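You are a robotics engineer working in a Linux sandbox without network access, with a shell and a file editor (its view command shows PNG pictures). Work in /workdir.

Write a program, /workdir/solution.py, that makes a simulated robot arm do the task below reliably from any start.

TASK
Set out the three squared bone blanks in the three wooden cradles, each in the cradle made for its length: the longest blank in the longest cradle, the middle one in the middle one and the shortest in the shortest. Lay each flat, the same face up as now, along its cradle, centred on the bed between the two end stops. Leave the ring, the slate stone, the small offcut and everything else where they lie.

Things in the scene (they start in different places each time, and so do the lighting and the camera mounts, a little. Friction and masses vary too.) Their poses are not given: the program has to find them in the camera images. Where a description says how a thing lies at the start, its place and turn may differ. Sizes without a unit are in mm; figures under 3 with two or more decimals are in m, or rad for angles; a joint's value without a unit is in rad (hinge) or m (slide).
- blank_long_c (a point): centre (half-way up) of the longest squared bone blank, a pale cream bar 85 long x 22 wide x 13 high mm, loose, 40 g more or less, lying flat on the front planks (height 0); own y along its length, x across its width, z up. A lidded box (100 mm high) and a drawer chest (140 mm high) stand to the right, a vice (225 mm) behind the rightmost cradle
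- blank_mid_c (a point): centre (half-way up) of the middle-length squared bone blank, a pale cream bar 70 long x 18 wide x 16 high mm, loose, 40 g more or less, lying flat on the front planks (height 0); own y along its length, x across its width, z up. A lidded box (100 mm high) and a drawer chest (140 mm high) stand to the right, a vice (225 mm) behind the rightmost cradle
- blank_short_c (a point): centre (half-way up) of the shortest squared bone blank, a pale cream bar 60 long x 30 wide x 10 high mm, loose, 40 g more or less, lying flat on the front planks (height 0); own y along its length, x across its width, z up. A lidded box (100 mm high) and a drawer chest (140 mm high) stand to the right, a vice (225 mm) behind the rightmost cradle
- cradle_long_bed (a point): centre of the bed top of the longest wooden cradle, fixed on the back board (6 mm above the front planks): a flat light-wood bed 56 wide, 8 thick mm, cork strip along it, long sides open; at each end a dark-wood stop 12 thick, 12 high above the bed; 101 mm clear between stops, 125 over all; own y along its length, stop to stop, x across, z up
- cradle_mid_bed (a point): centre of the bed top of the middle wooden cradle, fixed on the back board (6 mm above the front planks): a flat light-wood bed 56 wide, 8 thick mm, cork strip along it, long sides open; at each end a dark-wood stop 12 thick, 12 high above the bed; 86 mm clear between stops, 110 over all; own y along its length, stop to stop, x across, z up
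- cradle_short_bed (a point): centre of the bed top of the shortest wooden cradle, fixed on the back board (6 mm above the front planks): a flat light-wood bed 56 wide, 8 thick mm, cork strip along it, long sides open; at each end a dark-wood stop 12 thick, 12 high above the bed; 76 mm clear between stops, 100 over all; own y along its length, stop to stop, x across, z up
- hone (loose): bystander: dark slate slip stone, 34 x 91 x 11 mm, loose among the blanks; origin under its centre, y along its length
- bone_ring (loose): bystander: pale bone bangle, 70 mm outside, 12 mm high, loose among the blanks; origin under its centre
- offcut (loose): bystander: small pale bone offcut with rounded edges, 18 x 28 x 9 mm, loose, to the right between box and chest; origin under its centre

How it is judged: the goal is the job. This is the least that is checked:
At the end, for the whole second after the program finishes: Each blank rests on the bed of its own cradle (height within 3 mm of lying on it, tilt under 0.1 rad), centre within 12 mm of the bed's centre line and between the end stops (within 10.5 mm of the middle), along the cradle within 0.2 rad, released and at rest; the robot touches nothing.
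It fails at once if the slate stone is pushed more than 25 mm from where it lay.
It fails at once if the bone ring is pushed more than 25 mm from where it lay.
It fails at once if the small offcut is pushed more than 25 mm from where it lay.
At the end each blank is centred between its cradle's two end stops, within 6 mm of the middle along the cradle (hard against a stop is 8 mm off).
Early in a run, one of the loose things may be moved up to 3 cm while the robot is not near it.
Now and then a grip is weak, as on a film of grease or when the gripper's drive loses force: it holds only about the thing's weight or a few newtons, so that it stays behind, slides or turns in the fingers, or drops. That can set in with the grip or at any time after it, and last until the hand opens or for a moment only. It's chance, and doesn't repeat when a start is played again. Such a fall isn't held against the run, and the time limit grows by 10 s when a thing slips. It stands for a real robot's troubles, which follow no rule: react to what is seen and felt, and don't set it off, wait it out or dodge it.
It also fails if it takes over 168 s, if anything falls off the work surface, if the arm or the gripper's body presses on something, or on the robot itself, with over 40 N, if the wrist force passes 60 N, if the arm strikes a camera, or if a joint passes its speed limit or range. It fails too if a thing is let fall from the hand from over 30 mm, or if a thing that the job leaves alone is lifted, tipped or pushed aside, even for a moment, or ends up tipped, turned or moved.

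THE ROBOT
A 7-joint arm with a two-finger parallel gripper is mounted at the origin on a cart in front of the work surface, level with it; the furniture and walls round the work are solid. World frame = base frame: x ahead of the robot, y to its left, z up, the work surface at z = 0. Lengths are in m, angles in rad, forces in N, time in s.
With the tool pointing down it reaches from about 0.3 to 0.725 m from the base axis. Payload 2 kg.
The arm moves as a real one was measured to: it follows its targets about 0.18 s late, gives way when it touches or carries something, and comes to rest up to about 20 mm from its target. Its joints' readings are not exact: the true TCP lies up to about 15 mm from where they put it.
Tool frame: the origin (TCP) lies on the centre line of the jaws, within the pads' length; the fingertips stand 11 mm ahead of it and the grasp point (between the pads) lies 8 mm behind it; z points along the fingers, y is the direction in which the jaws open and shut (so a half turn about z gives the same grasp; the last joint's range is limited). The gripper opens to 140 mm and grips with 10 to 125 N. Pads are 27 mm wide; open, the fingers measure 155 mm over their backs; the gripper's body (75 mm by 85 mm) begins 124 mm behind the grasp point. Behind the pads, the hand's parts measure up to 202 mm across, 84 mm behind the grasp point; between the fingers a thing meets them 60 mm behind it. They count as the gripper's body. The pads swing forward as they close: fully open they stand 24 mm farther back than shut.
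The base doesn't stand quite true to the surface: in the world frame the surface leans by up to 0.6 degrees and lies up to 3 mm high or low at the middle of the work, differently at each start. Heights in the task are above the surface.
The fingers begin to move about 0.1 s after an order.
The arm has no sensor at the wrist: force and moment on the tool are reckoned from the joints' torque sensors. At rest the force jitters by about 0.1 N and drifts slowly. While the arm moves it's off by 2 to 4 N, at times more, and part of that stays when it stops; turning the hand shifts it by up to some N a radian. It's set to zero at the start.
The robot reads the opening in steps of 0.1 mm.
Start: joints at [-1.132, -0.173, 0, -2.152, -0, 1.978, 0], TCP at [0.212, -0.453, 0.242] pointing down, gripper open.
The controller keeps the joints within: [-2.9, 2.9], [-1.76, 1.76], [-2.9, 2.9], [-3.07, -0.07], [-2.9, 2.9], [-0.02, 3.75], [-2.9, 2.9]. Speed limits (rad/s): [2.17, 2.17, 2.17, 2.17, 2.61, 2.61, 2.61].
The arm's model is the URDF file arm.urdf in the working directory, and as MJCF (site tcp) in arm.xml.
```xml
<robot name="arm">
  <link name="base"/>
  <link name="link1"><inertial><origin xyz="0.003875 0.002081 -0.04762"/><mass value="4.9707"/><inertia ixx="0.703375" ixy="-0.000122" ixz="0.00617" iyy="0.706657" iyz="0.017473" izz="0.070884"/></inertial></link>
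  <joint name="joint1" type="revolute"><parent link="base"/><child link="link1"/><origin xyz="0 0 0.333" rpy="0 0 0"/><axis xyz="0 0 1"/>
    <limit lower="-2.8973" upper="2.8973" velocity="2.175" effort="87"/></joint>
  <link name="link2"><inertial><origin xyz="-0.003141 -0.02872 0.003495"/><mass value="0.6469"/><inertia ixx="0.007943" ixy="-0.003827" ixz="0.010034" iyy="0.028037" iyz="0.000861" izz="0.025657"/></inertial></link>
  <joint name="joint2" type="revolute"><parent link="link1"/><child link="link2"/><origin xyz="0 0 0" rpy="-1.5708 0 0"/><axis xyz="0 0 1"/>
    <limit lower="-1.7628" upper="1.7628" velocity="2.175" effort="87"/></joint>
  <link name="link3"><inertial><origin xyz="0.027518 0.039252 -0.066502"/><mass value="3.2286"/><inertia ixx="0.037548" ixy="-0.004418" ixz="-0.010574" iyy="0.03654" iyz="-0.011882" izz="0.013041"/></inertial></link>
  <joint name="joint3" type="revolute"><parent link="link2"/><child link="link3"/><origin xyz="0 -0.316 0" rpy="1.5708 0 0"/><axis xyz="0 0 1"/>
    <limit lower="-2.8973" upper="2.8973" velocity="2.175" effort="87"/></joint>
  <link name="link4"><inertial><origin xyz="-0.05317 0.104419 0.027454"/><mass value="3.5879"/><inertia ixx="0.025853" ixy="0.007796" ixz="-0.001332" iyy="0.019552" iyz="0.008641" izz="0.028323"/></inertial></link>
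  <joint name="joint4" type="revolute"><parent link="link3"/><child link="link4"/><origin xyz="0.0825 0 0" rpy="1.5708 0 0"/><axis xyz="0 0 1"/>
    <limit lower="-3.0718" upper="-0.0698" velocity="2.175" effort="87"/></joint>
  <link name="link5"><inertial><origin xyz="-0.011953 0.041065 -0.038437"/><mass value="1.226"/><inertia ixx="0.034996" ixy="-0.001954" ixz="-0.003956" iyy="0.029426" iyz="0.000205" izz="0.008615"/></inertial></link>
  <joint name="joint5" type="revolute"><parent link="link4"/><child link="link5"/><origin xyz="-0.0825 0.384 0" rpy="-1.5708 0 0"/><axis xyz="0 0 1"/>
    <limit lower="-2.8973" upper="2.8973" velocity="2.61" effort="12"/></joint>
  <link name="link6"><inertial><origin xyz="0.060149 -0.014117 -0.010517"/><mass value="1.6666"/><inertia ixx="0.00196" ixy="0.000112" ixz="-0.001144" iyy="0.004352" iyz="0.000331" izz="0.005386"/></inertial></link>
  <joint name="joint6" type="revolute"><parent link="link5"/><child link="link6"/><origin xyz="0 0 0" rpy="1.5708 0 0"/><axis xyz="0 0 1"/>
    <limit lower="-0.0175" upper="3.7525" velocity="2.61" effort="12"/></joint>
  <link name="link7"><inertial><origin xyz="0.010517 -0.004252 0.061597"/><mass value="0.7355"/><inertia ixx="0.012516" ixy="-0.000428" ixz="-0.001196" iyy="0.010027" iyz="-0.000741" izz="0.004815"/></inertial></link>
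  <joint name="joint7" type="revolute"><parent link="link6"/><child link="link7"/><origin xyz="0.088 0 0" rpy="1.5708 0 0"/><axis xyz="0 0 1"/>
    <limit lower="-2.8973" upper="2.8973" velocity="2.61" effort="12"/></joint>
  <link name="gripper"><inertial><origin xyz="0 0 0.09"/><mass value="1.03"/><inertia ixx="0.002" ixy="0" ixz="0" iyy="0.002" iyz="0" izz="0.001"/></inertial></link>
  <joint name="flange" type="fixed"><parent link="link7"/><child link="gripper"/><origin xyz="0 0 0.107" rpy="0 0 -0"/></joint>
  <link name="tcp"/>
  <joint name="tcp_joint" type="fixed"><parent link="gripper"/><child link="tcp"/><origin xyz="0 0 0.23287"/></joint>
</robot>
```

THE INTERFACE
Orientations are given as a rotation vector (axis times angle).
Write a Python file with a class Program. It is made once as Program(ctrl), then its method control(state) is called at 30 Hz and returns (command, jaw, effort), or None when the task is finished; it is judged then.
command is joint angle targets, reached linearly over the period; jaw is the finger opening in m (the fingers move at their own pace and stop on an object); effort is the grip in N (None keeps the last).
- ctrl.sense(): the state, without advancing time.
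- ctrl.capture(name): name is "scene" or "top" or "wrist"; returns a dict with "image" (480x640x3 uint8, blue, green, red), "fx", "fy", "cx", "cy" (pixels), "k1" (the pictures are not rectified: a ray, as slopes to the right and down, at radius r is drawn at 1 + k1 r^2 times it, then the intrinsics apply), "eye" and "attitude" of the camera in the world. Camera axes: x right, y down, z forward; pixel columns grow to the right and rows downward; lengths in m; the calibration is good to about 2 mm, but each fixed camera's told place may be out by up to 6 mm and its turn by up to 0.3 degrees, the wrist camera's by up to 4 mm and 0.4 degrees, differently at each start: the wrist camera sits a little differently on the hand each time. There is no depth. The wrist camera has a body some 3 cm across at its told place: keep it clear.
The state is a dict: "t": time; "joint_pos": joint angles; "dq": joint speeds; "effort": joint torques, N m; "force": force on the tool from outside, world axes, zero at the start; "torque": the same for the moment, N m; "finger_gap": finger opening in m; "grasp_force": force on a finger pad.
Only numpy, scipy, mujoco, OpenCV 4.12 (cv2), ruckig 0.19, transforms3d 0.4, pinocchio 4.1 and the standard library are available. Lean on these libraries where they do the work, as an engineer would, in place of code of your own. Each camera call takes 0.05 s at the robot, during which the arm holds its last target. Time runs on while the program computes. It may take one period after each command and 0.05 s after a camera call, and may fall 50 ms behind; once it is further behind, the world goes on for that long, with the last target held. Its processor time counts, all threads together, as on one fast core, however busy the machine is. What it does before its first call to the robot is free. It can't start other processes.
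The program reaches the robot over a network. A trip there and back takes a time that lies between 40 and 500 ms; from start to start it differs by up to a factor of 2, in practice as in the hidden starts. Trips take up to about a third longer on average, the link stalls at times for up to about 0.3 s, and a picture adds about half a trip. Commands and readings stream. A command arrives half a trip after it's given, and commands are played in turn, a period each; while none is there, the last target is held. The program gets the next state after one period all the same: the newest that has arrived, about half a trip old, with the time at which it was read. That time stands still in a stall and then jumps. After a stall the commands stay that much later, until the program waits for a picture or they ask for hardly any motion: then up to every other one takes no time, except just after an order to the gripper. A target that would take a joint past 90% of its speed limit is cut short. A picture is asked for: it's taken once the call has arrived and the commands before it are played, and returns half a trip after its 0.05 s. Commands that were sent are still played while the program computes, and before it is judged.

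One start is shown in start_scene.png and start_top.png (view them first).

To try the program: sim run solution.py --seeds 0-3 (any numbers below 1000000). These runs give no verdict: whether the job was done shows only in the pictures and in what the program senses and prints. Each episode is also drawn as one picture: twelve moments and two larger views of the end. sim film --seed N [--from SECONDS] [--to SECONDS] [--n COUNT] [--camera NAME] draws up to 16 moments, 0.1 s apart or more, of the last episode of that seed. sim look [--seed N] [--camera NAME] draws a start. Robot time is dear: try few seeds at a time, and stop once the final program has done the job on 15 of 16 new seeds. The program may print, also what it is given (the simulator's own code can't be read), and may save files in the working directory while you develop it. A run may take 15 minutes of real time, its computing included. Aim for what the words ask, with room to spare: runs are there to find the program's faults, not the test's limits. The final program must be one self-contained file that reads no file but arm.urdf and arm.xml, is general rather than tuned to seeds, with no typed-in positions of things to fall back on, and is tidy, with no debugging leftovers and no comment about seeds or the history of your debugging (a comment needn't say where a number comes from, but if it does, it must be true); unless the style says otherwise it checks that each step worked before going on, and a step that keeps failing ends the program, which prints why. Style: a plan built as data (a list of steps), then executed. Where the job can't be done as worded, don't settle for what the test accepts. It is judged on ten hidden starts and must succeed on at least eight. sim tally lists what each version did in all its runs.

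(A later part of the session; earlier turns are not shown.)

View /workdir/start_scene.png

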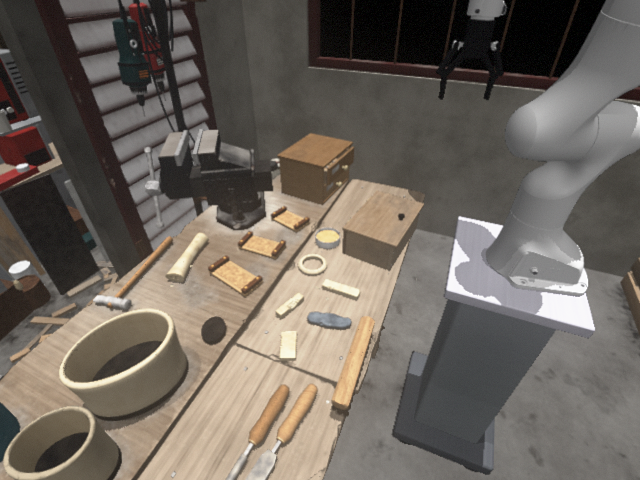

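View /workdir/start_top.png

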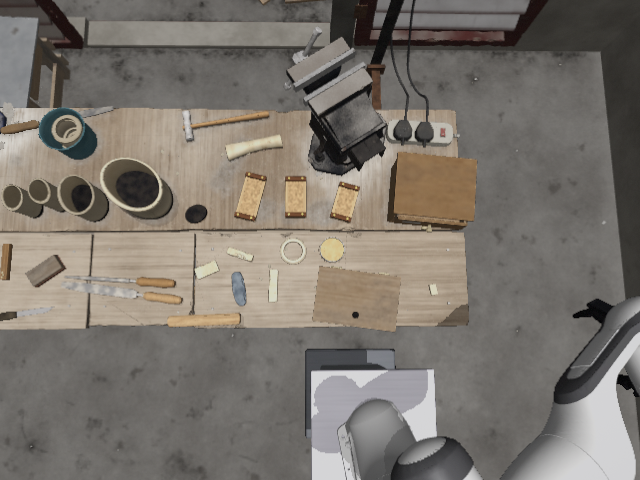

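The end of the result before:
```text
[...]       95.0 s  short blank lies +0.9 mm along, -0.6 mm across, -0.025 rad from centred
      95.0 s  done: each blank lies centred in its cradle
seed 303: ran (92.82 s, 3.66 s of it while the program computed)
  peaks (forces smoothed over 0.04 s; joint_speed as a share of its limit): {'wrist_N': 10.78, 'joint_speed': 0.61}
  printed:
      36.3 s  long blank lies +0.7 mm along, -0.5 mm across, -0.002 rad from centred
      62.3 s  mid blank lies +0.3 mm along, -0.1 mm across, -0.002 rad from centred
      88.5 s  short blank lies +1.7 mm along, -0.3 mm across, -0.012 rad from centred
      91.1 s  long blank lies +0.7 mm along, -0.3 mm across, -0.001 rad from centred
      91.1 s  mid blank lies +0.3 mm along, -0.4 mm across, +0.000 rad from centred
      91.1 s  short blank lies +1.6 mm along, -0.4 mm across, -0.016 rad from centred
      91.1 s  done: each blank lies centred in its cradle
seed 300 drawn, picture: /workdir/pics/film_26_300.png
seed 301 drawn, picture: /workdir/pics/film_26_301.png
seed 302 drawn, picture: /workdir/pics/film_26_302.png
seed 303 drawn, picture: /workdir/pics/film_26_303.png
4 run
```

```bash
cd /workdir; cat > dev/chk.py <<'E'
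import sys,subprocess,glob,re,os,cv2,numpy as np
tiles=[]
for s in sys.argv[1:]:
    f=max(glob.glob(f'pics/film_*_{s}.png'),key=os.path.getmtime);end=cv2.imread(f)[675:,:600][60:330,60:540]
    def grab(*a):
        o=subprocess.run(['sim','film','--seed',s,*a,'--camera','scene'],capture_output=True,text=True);return cv2.imread(re.search(r'/workdir\S+png',o.stdout+o.stderr).group())
    im=grab('--from','8','--n','2');w=im.shape[1]//2 if im.shape[1]>im.shape[0]*2 else None
    if not tiles:print(im.shape)
    cols=round(im.shape[1]/im.shape[0]*3/4);w=im.shape[1]//cols
    a,b=(cv2.resize(x,(640,480))[170:400,200:450] for x in (im[:,:w],im[:,w:2*w]))
    a,b=(cv2.resize(x,(440,405),interpolation=cv2.INTER_CUBIC) for x in (a,b))
    mix=np.dstack([b[...,1],b[...,1],a[...,1]])
    t=np.hstack([cv2.resize(end,(720,405)),b,mix]);cv2.putText(t,s,(5,25),0,.9,(0,255,255),2);tiles.append(t)
cv2.imwrite('m.png',np.vstack(tiles))
E
python dev/chk.py 300 301 302 303
```

View /workdir/m.png

```text
(450, 1200, 3)
```

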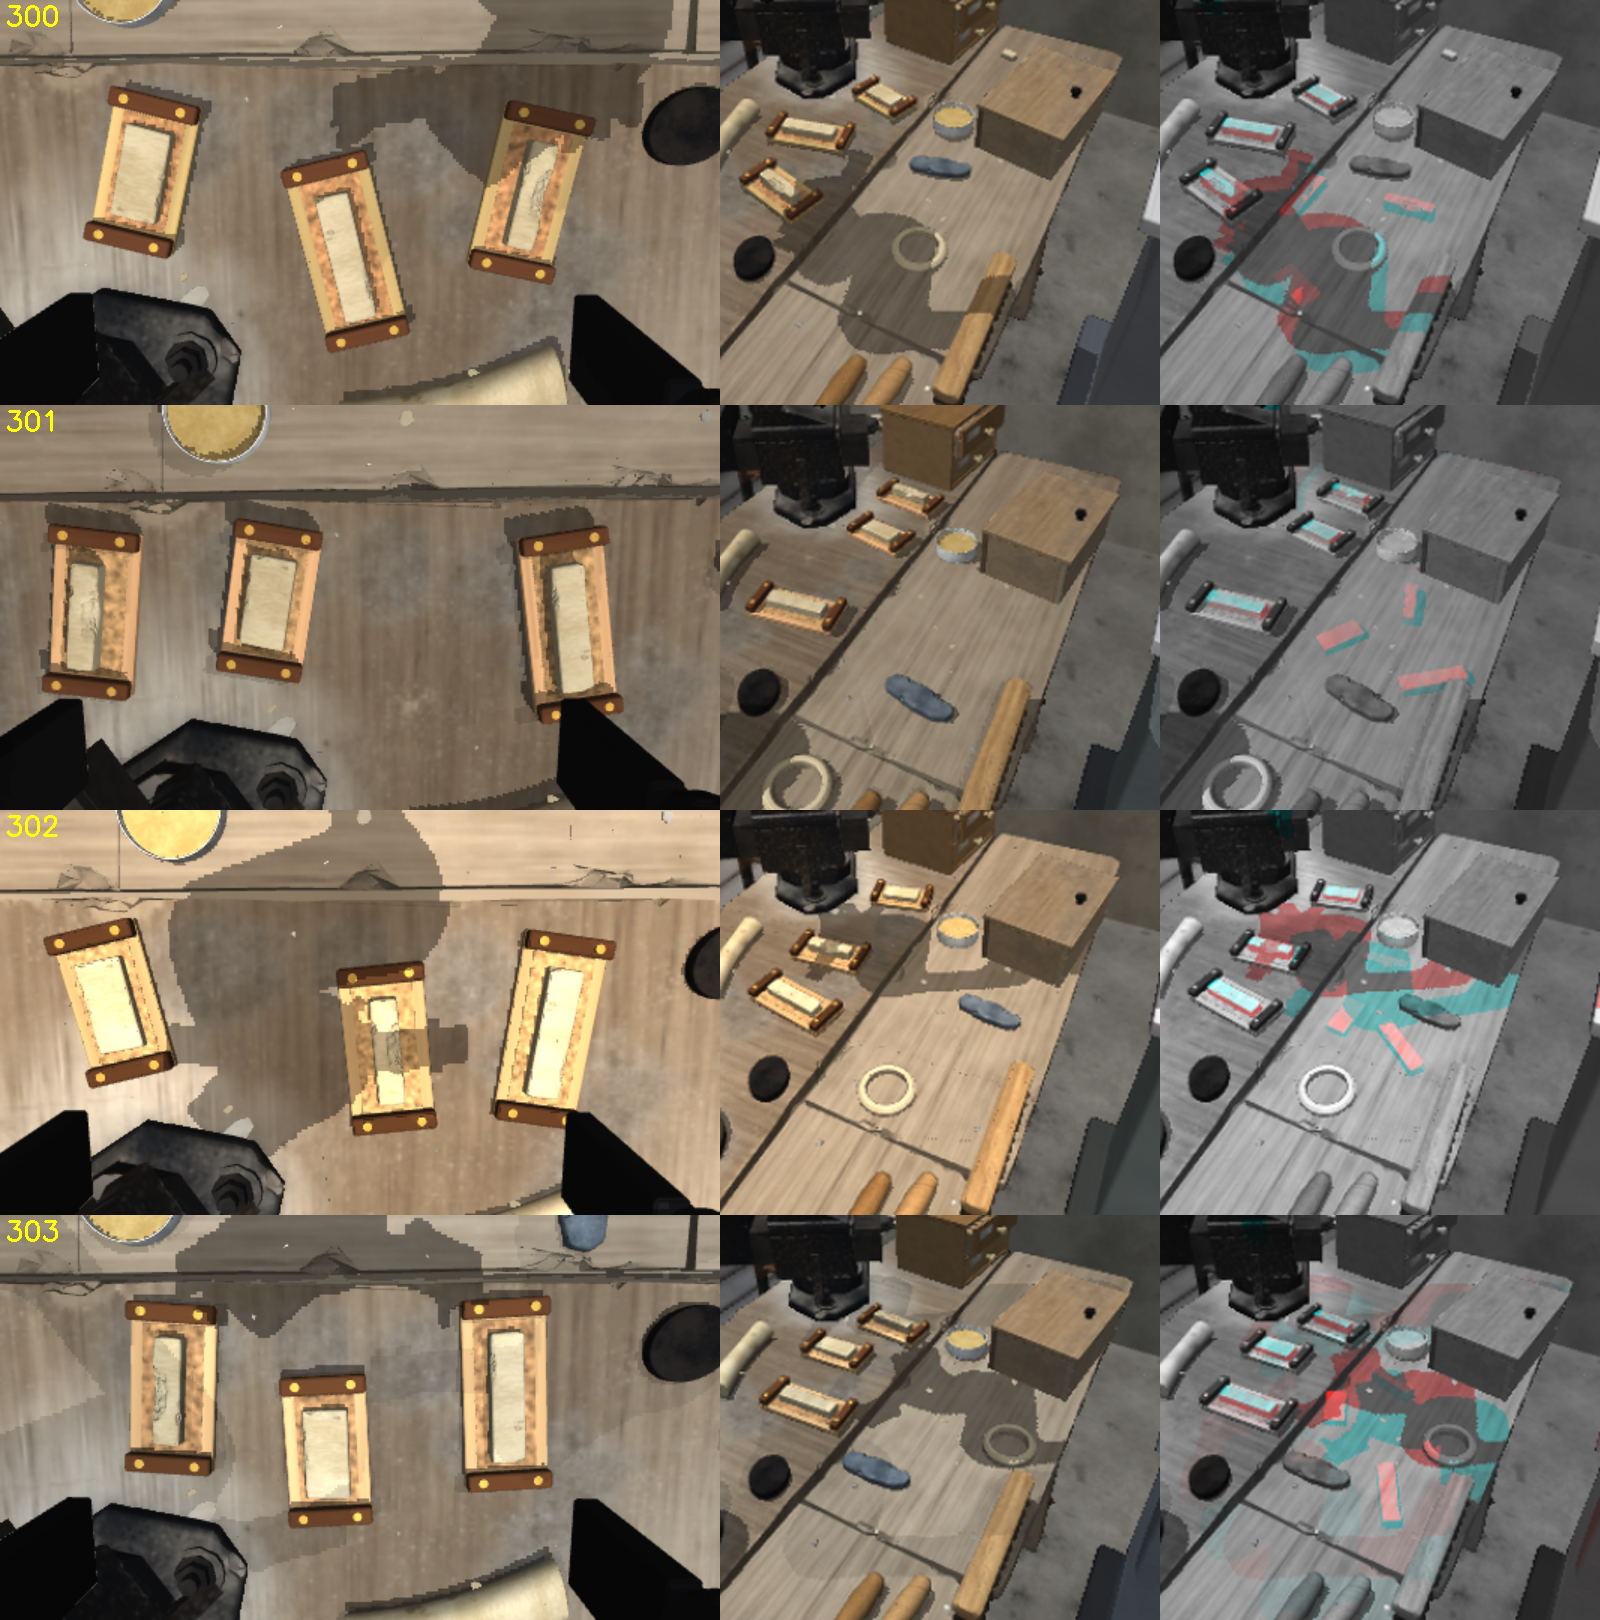

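```bash
cd /workdir; sim run solution.py --seeds 304-309 > o1.txt; cat o1.txt | grep -v drawn; python dev/chk.py 304 305 306 307 308 309; python -c "
import cv2;m=cv2.imread('m.png');cv2.imwrite('m.png',cv2.resize(m,None,fx=.8,fy=.8,interpolation=cv2.INTER_AREA))"
```

View /workdir/m.png

```text
seed 304: ran (100.62 s, 3.48 s of it while the program computed)
  peaks (forces smoothed over 0.04 s; joint_speed as a share of its limit): {'wrist_N': 10.29, 'joint_speed': 0.48}
  printed:
      37.2 s  long blank lies +0.6 mm along, -0.8 mm across, -0.003 rad from centred
      68.3 s  mid blank lies +2.0 mm along, +0.7 mm across, -0.002 rad from centred
      96.2 s  short blank lies +0.3 mm along, -0.4 mm across, +0.006 rad from centred
      98.8 s  long blank lies +0.6 mm along, -0.2 mm across, -0.001 rad from centred
      98.8 s  mid blank lies +1.7 mm along, -0.1 mm across, -0.008 rad from centred
      98.8 s  short blank lies +0.2 mm along, -0.6 mm across, +0.001 rad from centred
      98.8 s  done: each blank lies centred in its cradle
seed 305: ran (97.53 s, 3.41 s of it while the program computed)
  peaks (forces smoothed over 0.04 s; joint_speed as a share of its limit): {'wrist_N': 11.04, 'joint_speed': 0.55}
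  printed:
      40.1 s  long blank lies +0.2 mm along, -0.1 mm across, +0.001 rad from centred
      67.7 s  mid blank lies +0.8 mm along, -0.2 mm across, +0.002 rad from centred
      93.3 s  short blank lies +1.3 mm along, -1.1 mm across, +0.004 rad from centred
      95.8 s  long blank lies +0.0 mm along, -0.1 mm across, +0.001 rad from centred
      95.8 s  mid blank lies +1.9 mm along, -0.1 mm across, -0.008 rad from centred
      95.8 s  short blank lies +1.3 mm along, -1.7 mm across, +0.007 rad from centred
      95.8 s  done: each blank lies centred in its cradle
seed 306: ran (91.97 s, 3.27 s of it while the program computed)
  peaks (forces smoothed over 0.04 s; joint_speed as a share of its limit): {'wrist_N': 11.09, 'joint_speed': 0.59}
  printed:
      35.5 s  long blank lies +1.1 mm along, -0.1 mm across, -0.009 rad from centred
      61.3 s  mid blank lies +1.0 mm along, -0.6 mm across, -0.006 rad from centred
      87.3 s  short blank lies +1.0 mm along, -0.4 mm across, -0.007 rad from centred
      90.2 s  long blank lies +1.1 mm along, -0.1 mm across, -0.011 rad from centred
      90.2 s  mid blank lies +1.0 mm along, -0.7 mm across, -0.005 rad from centred
      90.2 s  short blank lies +0.9 mm along, -0.5 mm across, -0.011 rad from centred
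      90.2 s  done: each blank lies centred in its cradle
seed 307: ran (94.67 s, 3.44 s of it while the program computed)
  peaks (forces smoothed over 0.04 s; joint_speed as a share of its limit): {'wrist_N': 11.98, 'joint_speed': 0.5}
  printed:
      35.7 s  long blank lies +0.5 mm along, -0.4 mm across, +0.011 rad from centred
      63.7 s  mid blank lies +0.1 mm along, -0.5 mm across, +0.003 rad from centred
      90.1 s  short blank lies +0.4 mm along, -0.6 mm across, +0.008 rad from centred
      92.9 s  long blank lies +0.3 mm along, -0.3 mm across, +0.007 rad from centred
      92.9 s  mid blank lies +0.3 mm along, -0.1 mm across, +0.002 rad from centred
      92.9 s  short blank lies +0.1 mm along, +0.1 mm across, +0.005 rad from centred
      92.9 s  done: each blank lies centred in its cradle
seed 308: ran (102.08 s, 3.47 s of it while the program computed)
  peaks (forces smoothed over 0.04 s; joint_speed as a share of its limit): {'wrist_N': 11.01, 'joint_speed': 0.38}
  printed:
      37.6 s  long blank lies +0.2 mm along, -0.4 mm across, +0.005 rad from centred
      67.9 s  mid blank lies +0.4 mm along, -0.4 mm across, +0.004 rad from centred
      97.4 s  short blank lies +0.7 mm along, -0.3 mm across, +0.003 rad from centred
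     100.3 s  long blank lies +0.2 mm along, -0.3 mm across, +0.007 rad from centred
     100.3 s  mid blank lies +0.4 mm along, -0.4 mm across, -0.007 rad from centred
     100.3 s  short blank lies +0.7 mm along, -0.6 mm across, +0.010 rad from centred
     100.3 s  done: each blank lies centred in its cradle
seed 309: ran (99.5 s, 3.56 s of it while the program computed)
  peaks (forces smoothed over 0.04 s; joint_speed as a share of its limit): {'wrist_N': 9.7, 'joint_speed': 0.56}
  printed:
      40.9 s  long blank lies -0.4 mm along, -0.6 mm across, -0.007 rad from centred
      68.1 s  mid blank lies +0.7 mm along, -0.1 mm across, -0.006 rad from centred
      95.1 s  short blank lies +0.4 mm along, -0.6 mm across, -0.008 rad from centred
      97.8 s  long blank lies -0.5 mm along, -0.8 mm across, -0.008 rad from centred
      97.8 s  mid blank lies +0.4 mm along, -1.0 mm across, -0.009 rad from centred
      97.8 s  short blank lies +0.4 mm along, -0.4 mm across, -0.006 rad from centred
      97.8 s  done: each blank lies centred in its cradle
6 run
(450, 1200, 3)
```

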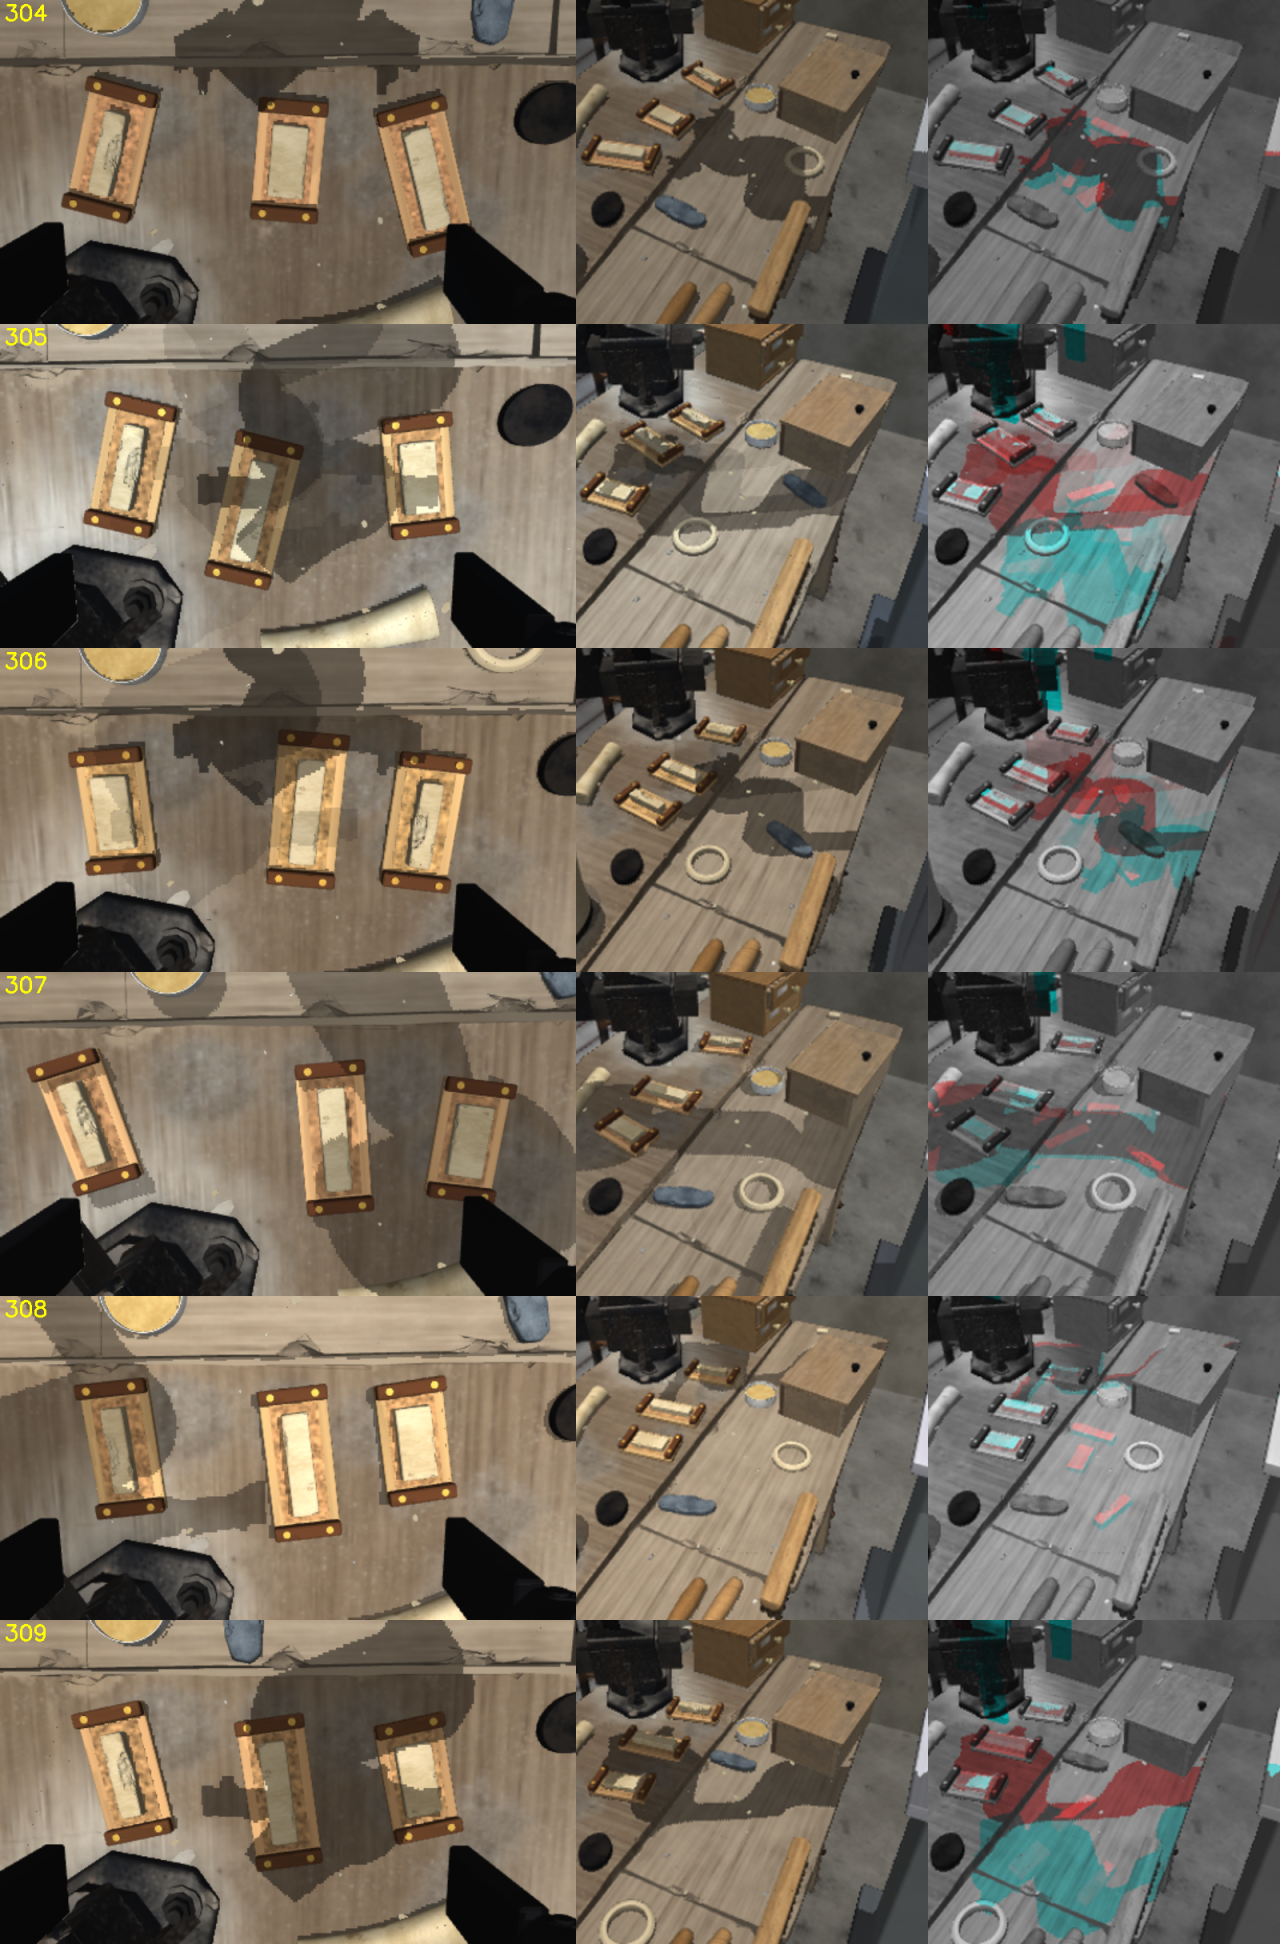

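```bash
cd /workdir; sim run solution.py --seeds 310-315 > o2.txt; cat o2.txt | grep -v drawn; python dev/chk.py 310 311 312 313 314 315; python -c "
import cv2;m=cv2.imread('m.png');cv2.imwrite('m.png',cv2.resize(m,None,fx=.8,fy=.8,interpolation=cv2.INTER_AREA))"; sim tally
```

View /workdir/m.png

```text
seed 310: ran (98.63 s, 3.7 s of it while the program computed)
  peaks (forces smoothed over 0.04 s; joint_speed as a share of its limit): {'wrist_N': 12.23, 'joint_speed': 0.38}
  printed:
      37.5 s  long blank lies +1.1 mm along, +0.3 mm across, -0.003 rad from centred
      65.3 s  mid blank lies +0.5 mm along, +0.0 mm across, -0.004 rad from centred
      94.0 s  short blank lies +1.1 mm along, -0.1 mm across, +0.002 rad from centred
      96.9 s  long blank lies +0.9 mm along, +0.4 mm across, -0.010 rad from centred
      96.9 s  mid blank lies +0.5 mm along, +0.0 mm across, -0.006 rad from centred
      96.9 s  short blank lies +1.0 mm along, -0.3 mm across, +0.002 rad from centred
      96.9 s  done: each blank lies centred in its cradle
seed 311: ran (92.17 s, 3.37 s of it while the program computed)
  peaks (forces smoothed over 0.04 s; joint_speed as a share of its limit): {'wrist_N': 13.01, 'joint_speed': 0.42}
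  printed:
      33.5 s  long blank lies +0.0 mm along, -1.0 mm across, -0.009 rad from centred
      61.2 s  mid blank lies +0.3 mm along, -0.4 mm across, +0.001 rad from centred
      87.5 s  short blank lies +0.1 mm along, -0.3 mm across, -0.005 rad from centred
      90.4 s  long blank lies +0.0 mm along, -0.4 mm across, +0.003 rad from centred
      90.4 s  mid blank lies +0.4 mm along, -0.5 mm across, -0.004 rad from centred
      90.4 s  short blank lies +0.1 mm along, -0.3 mm across, -0.004 rad from centred
      90.4 s  done: each blank lies centred in its cradle
seed 312: ran (93.57 s, 3.62 s of it while the program computed)
  peaks (forces smoothed over 0.04 s; joint_speed as a share of its limit): {'wrist_N': 10.08, 'joint_speed': 0.59}
  printed:
      35.8 s  long blank lies +0.9 mm along, +0.1 mm across, -0.007 rad from centred
      61.2 s  mid blank lies +0.4 mm along, -0.3 mm across, -0.000 rad from centred
      89.0 s  short blank lies +0.6 mm along, -0.0 mm across, +0.006 rad from centred
      91.8 s  long blank lies +1.0 mm along, +0.2 mm across, +0.000 rad from centred
      91.8 s  mid blank lies +0.3 mm along, -0.2 mm across, +0.002 rad from centred
      91.8 s  short blank lies +0.4 mm along, -0.8 mm across, +0.005 rad from centred
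      91.8 s  done: each blank lies centred in its cradle
seed 313: ran (121.67 s, 3.97 s of it while the program computed)
  peaks (forces smoothed over 0.04 s; joint_speed as a share of its limit): {'wrist_N': 15.96, 'joint_speed': 0.55}
  printed:
      37.7 s  long blank lies +1.0 mm along, -0.4 mm across, +0.003 rad from centred
      66.5 s  mid blank lies +0.4 mm along, -0.4 mm across, +0.004 rad from centred
      76.3 s  straddle short failed: a finger came down on top of something
      86.2 s  straddle short failed: a finger came down on top of something
     116.5 s  short blank lies -0.1 mm along, -1.3 mm across, +0.021 rad from centred
     119.8 s  long blank lies +0.7 mm along, -0.5 mm across, +0.004 rad from centred
     119.8 s  mid blank lies +0.5 mm along, -0.1 mm across, +0.005 rad from centred
     119.8 s  short blank lies -0.1 mm along, -1.6 mm across, -0.001 rad from centred
     119.8 s  done: each blank lies centred in its cradle
seed 314: ran (91.7 s, 3.62 s of it while the program computed)
  peaks (forces smoothed over 0.04 s; joint_speed as a share of its limit): {'wrist_N': 11.15, 'joint_speed': 0.45}
  printed:
      36.4 s  long blank lies +0.6 mm along, -0.3 mm across, -0.007 rad from centred
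      62.3 s  mid blank lies +1.1 mm along, -0.0 mm across, +0.001 rad from centred
      87.3 s  short blank lies +0.7 mm along, -1.6 mm across, -0.005 rad from centred
      89.9 s  long blank lies +0.6 mm along, -0.6 mm across, -0.015 rad from centred
      89.9 s  mid blank lies +1.3 mm along, -0.1 mm across, +0.001 rad from centred
      89.9 s  short blank lies +0.6 mm along, -1.6 mm across, -0.007 rad from centred
      89.9 s  done: each blank lies centred in its cradle
seed 315: ran (95.56 s, 3.36 s of it while the program computed)
  peaks (forces smoothed over 0.04 s; joint_speed as a share of its limit): {'wrist_N': 10.51, 'joint_speed': 0.38}
  printed:
      34.5 s  long blank lies +0.9 mm along, -0.5 mm across, -0.001 rad from centred
      62.5 s  mid blank lies +0.4 mm along, -0.5 mm across, -0.000 rad from centred
      91.0 s  short blank lies +0.7 mm along, -0.3 mm across, -0.008 rad from centred
      93.8 s  long blank lies +0.9 mm along, -0.4 mm across, +0.001 rad from centred
      93.8 s  mid blank lies +0.1 mm along, +1.0 mm across, -0.009 rad from centred
      93.8 s  short blank lies +0.4 mm along, +0.8 mm across, +0.002 rad from centred
      93.8 s  done: each blank lies centred in its cradle
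6 run
(450, 1200, 3)
version 1, dev/probe0.py: 1 runs, on seeds 1; peak wrist force 0 N, highest fall 0 mm, largest shift of a thing to be left alone 0 mm
version 2, dev/probe1.py: 2 runs, on seeds 1-2; peak wrist force 1 N, highest fall 0 mm, largest shift of a thing to be left alone 0 mm
version 3, dev/dbg.py: 1 runs, on seeds 2; peak wrist force 12 N, highest fall 0 mm, largest shift of a thing to be left alone 0 mm
version 4, dev/dbg.py: 4 runs, on seeds 18,20,24,103; peak wrist force 13 N, highest fall 0 mm, largest shift of a thing to be left alone 0 mm
version 5, dev/drop.py: 6 runs, on seeds 31-35; peak wrist force 16 N, highest fall 30 mm, largest shift of a thing to be left alone 0 mm
version 6, solution.py: 4 runs, on seeds 100-103; peak wrist force 12 N, highest fall 0 mm, largest shift of a thing to be left alone 0 mm
version 7, solution.py: 4 runs, on seeds 200-203; peak wrist force 12 N, highest fall 0 mm, largest shift of a thing to be left alone 0 mm
version 8, solution.py as it stands: 16 runs, on seeds 300-315; peak wrist force 16 N, highest fall 0 mm, largest shift of a thing to be left alone 0 mm
```

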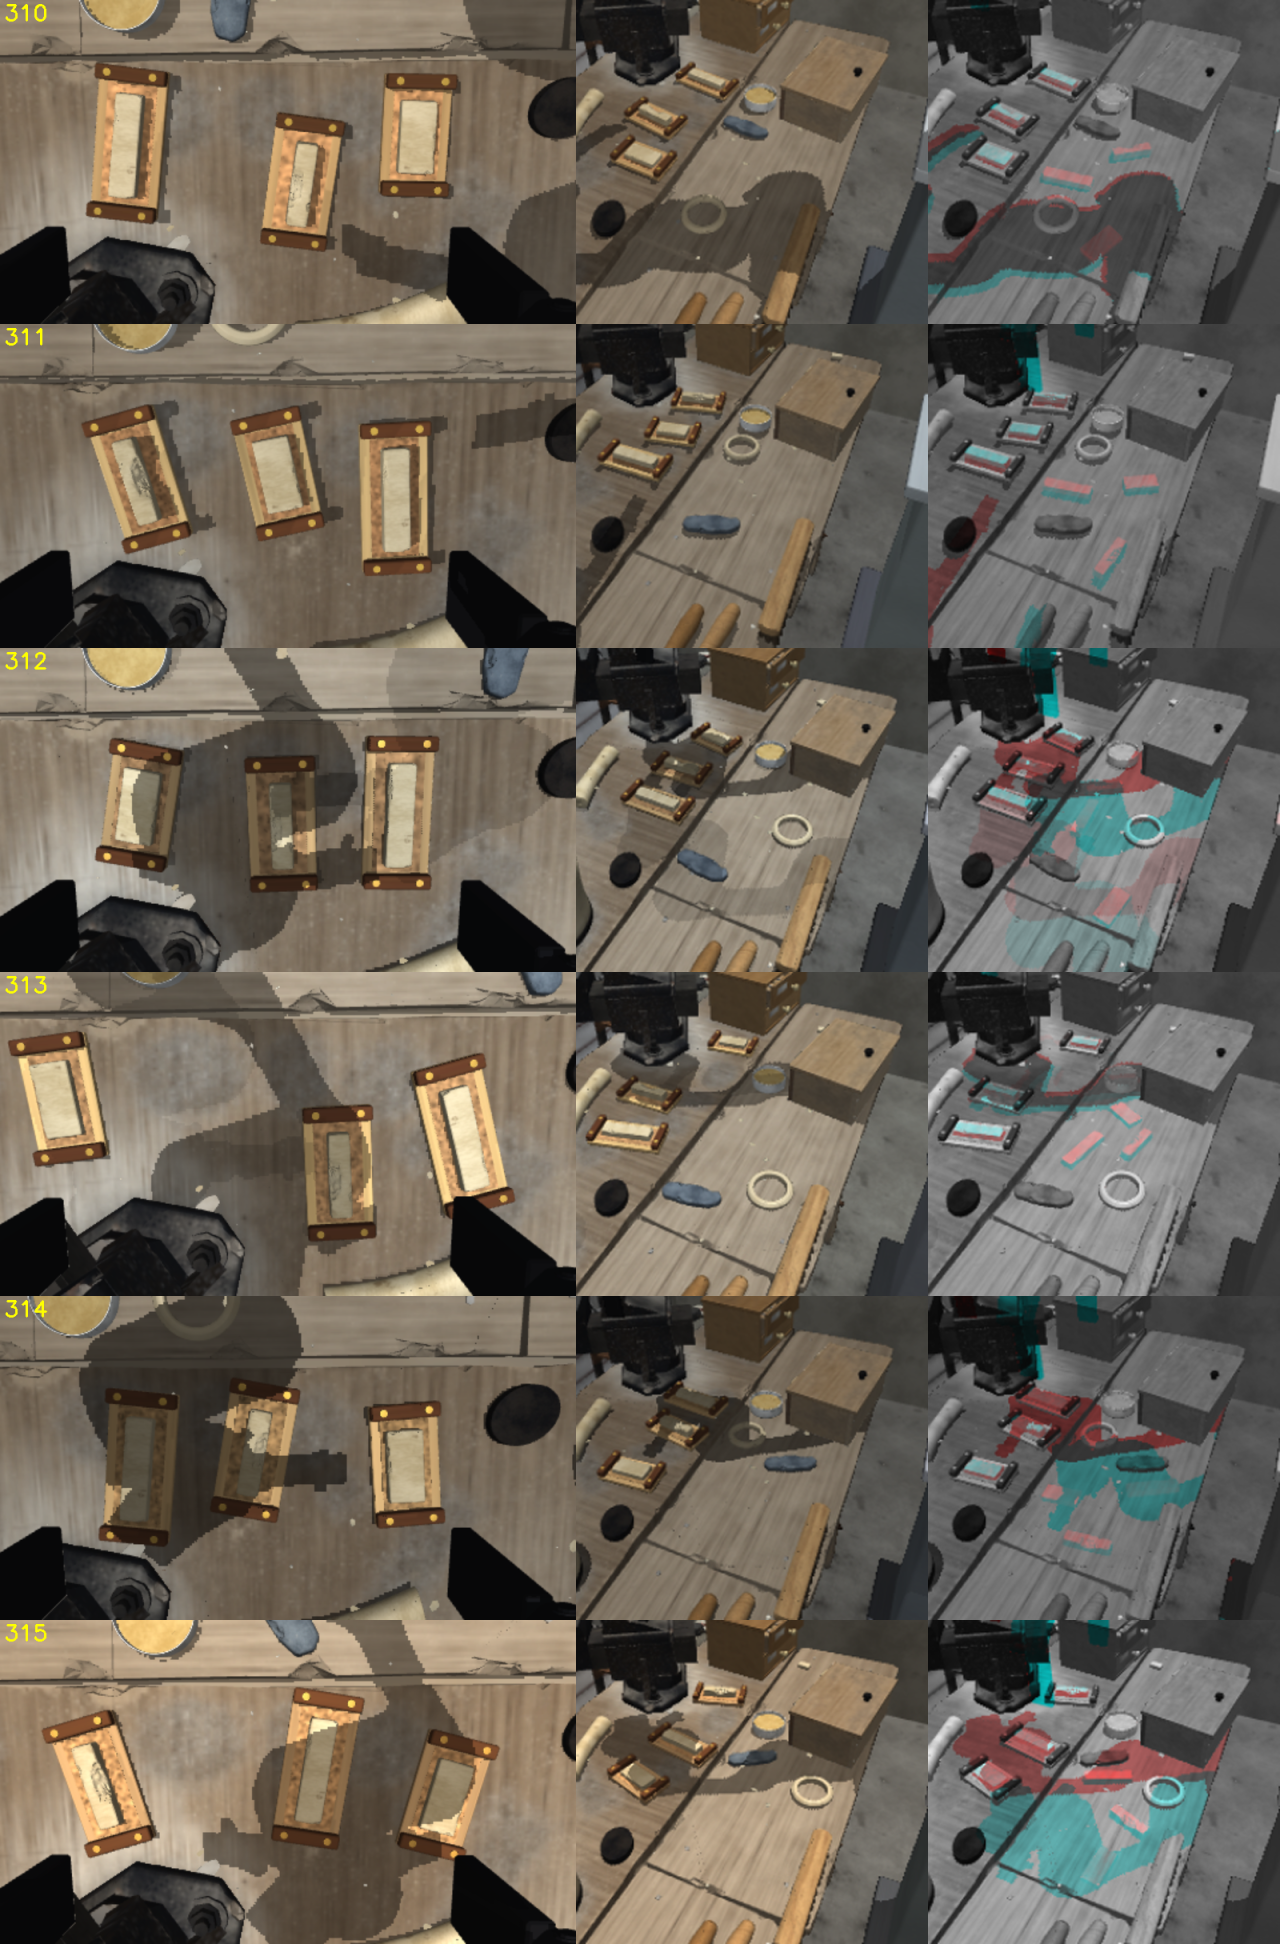

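```bash
cd /workdir; sim film --seed 313 --from 72.5 --to 97 --n 9 --camera wrist; sim film --seed 313 --from 75.5 --to 95.8 --n 2 --camera scene; grep -n -i -e seed -e debug -e 'open(' solution.py; wc -l solution.py
```

```text
picture: /workdir/pics/part_20_313.png
picture: /workdir/pics/part_21_313.png
943 solution.py
```

View /workdir/pics/part_20_313.png

View /workdir/pics/part_21_313.png

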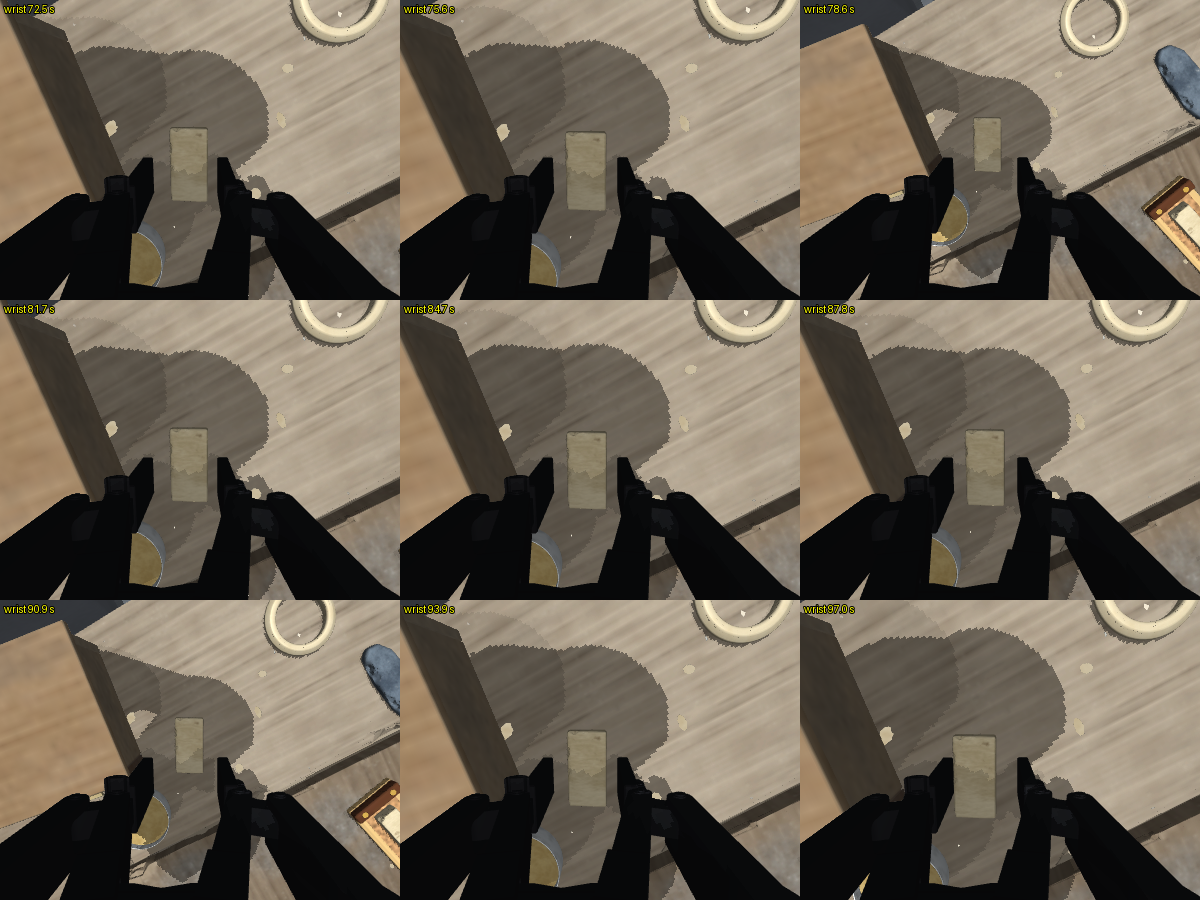

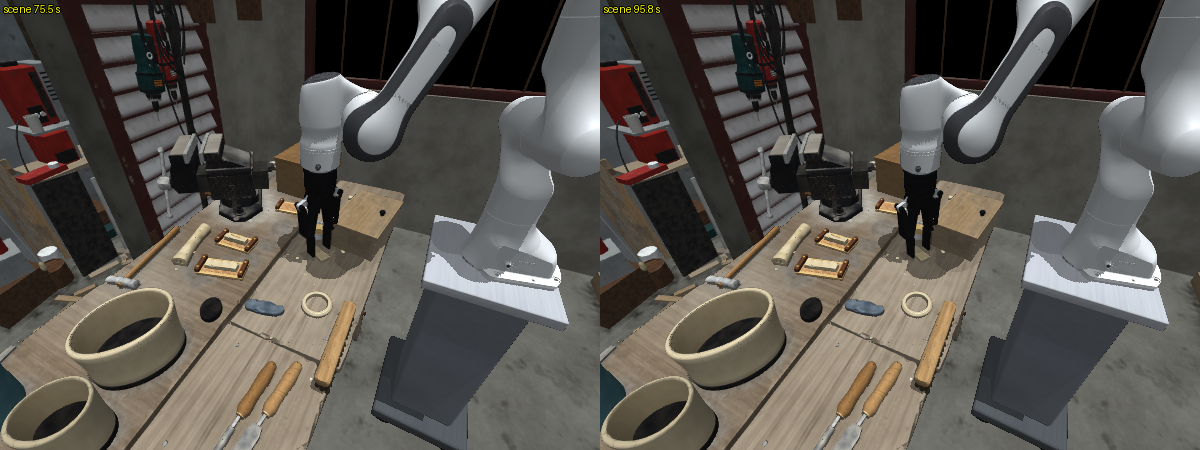

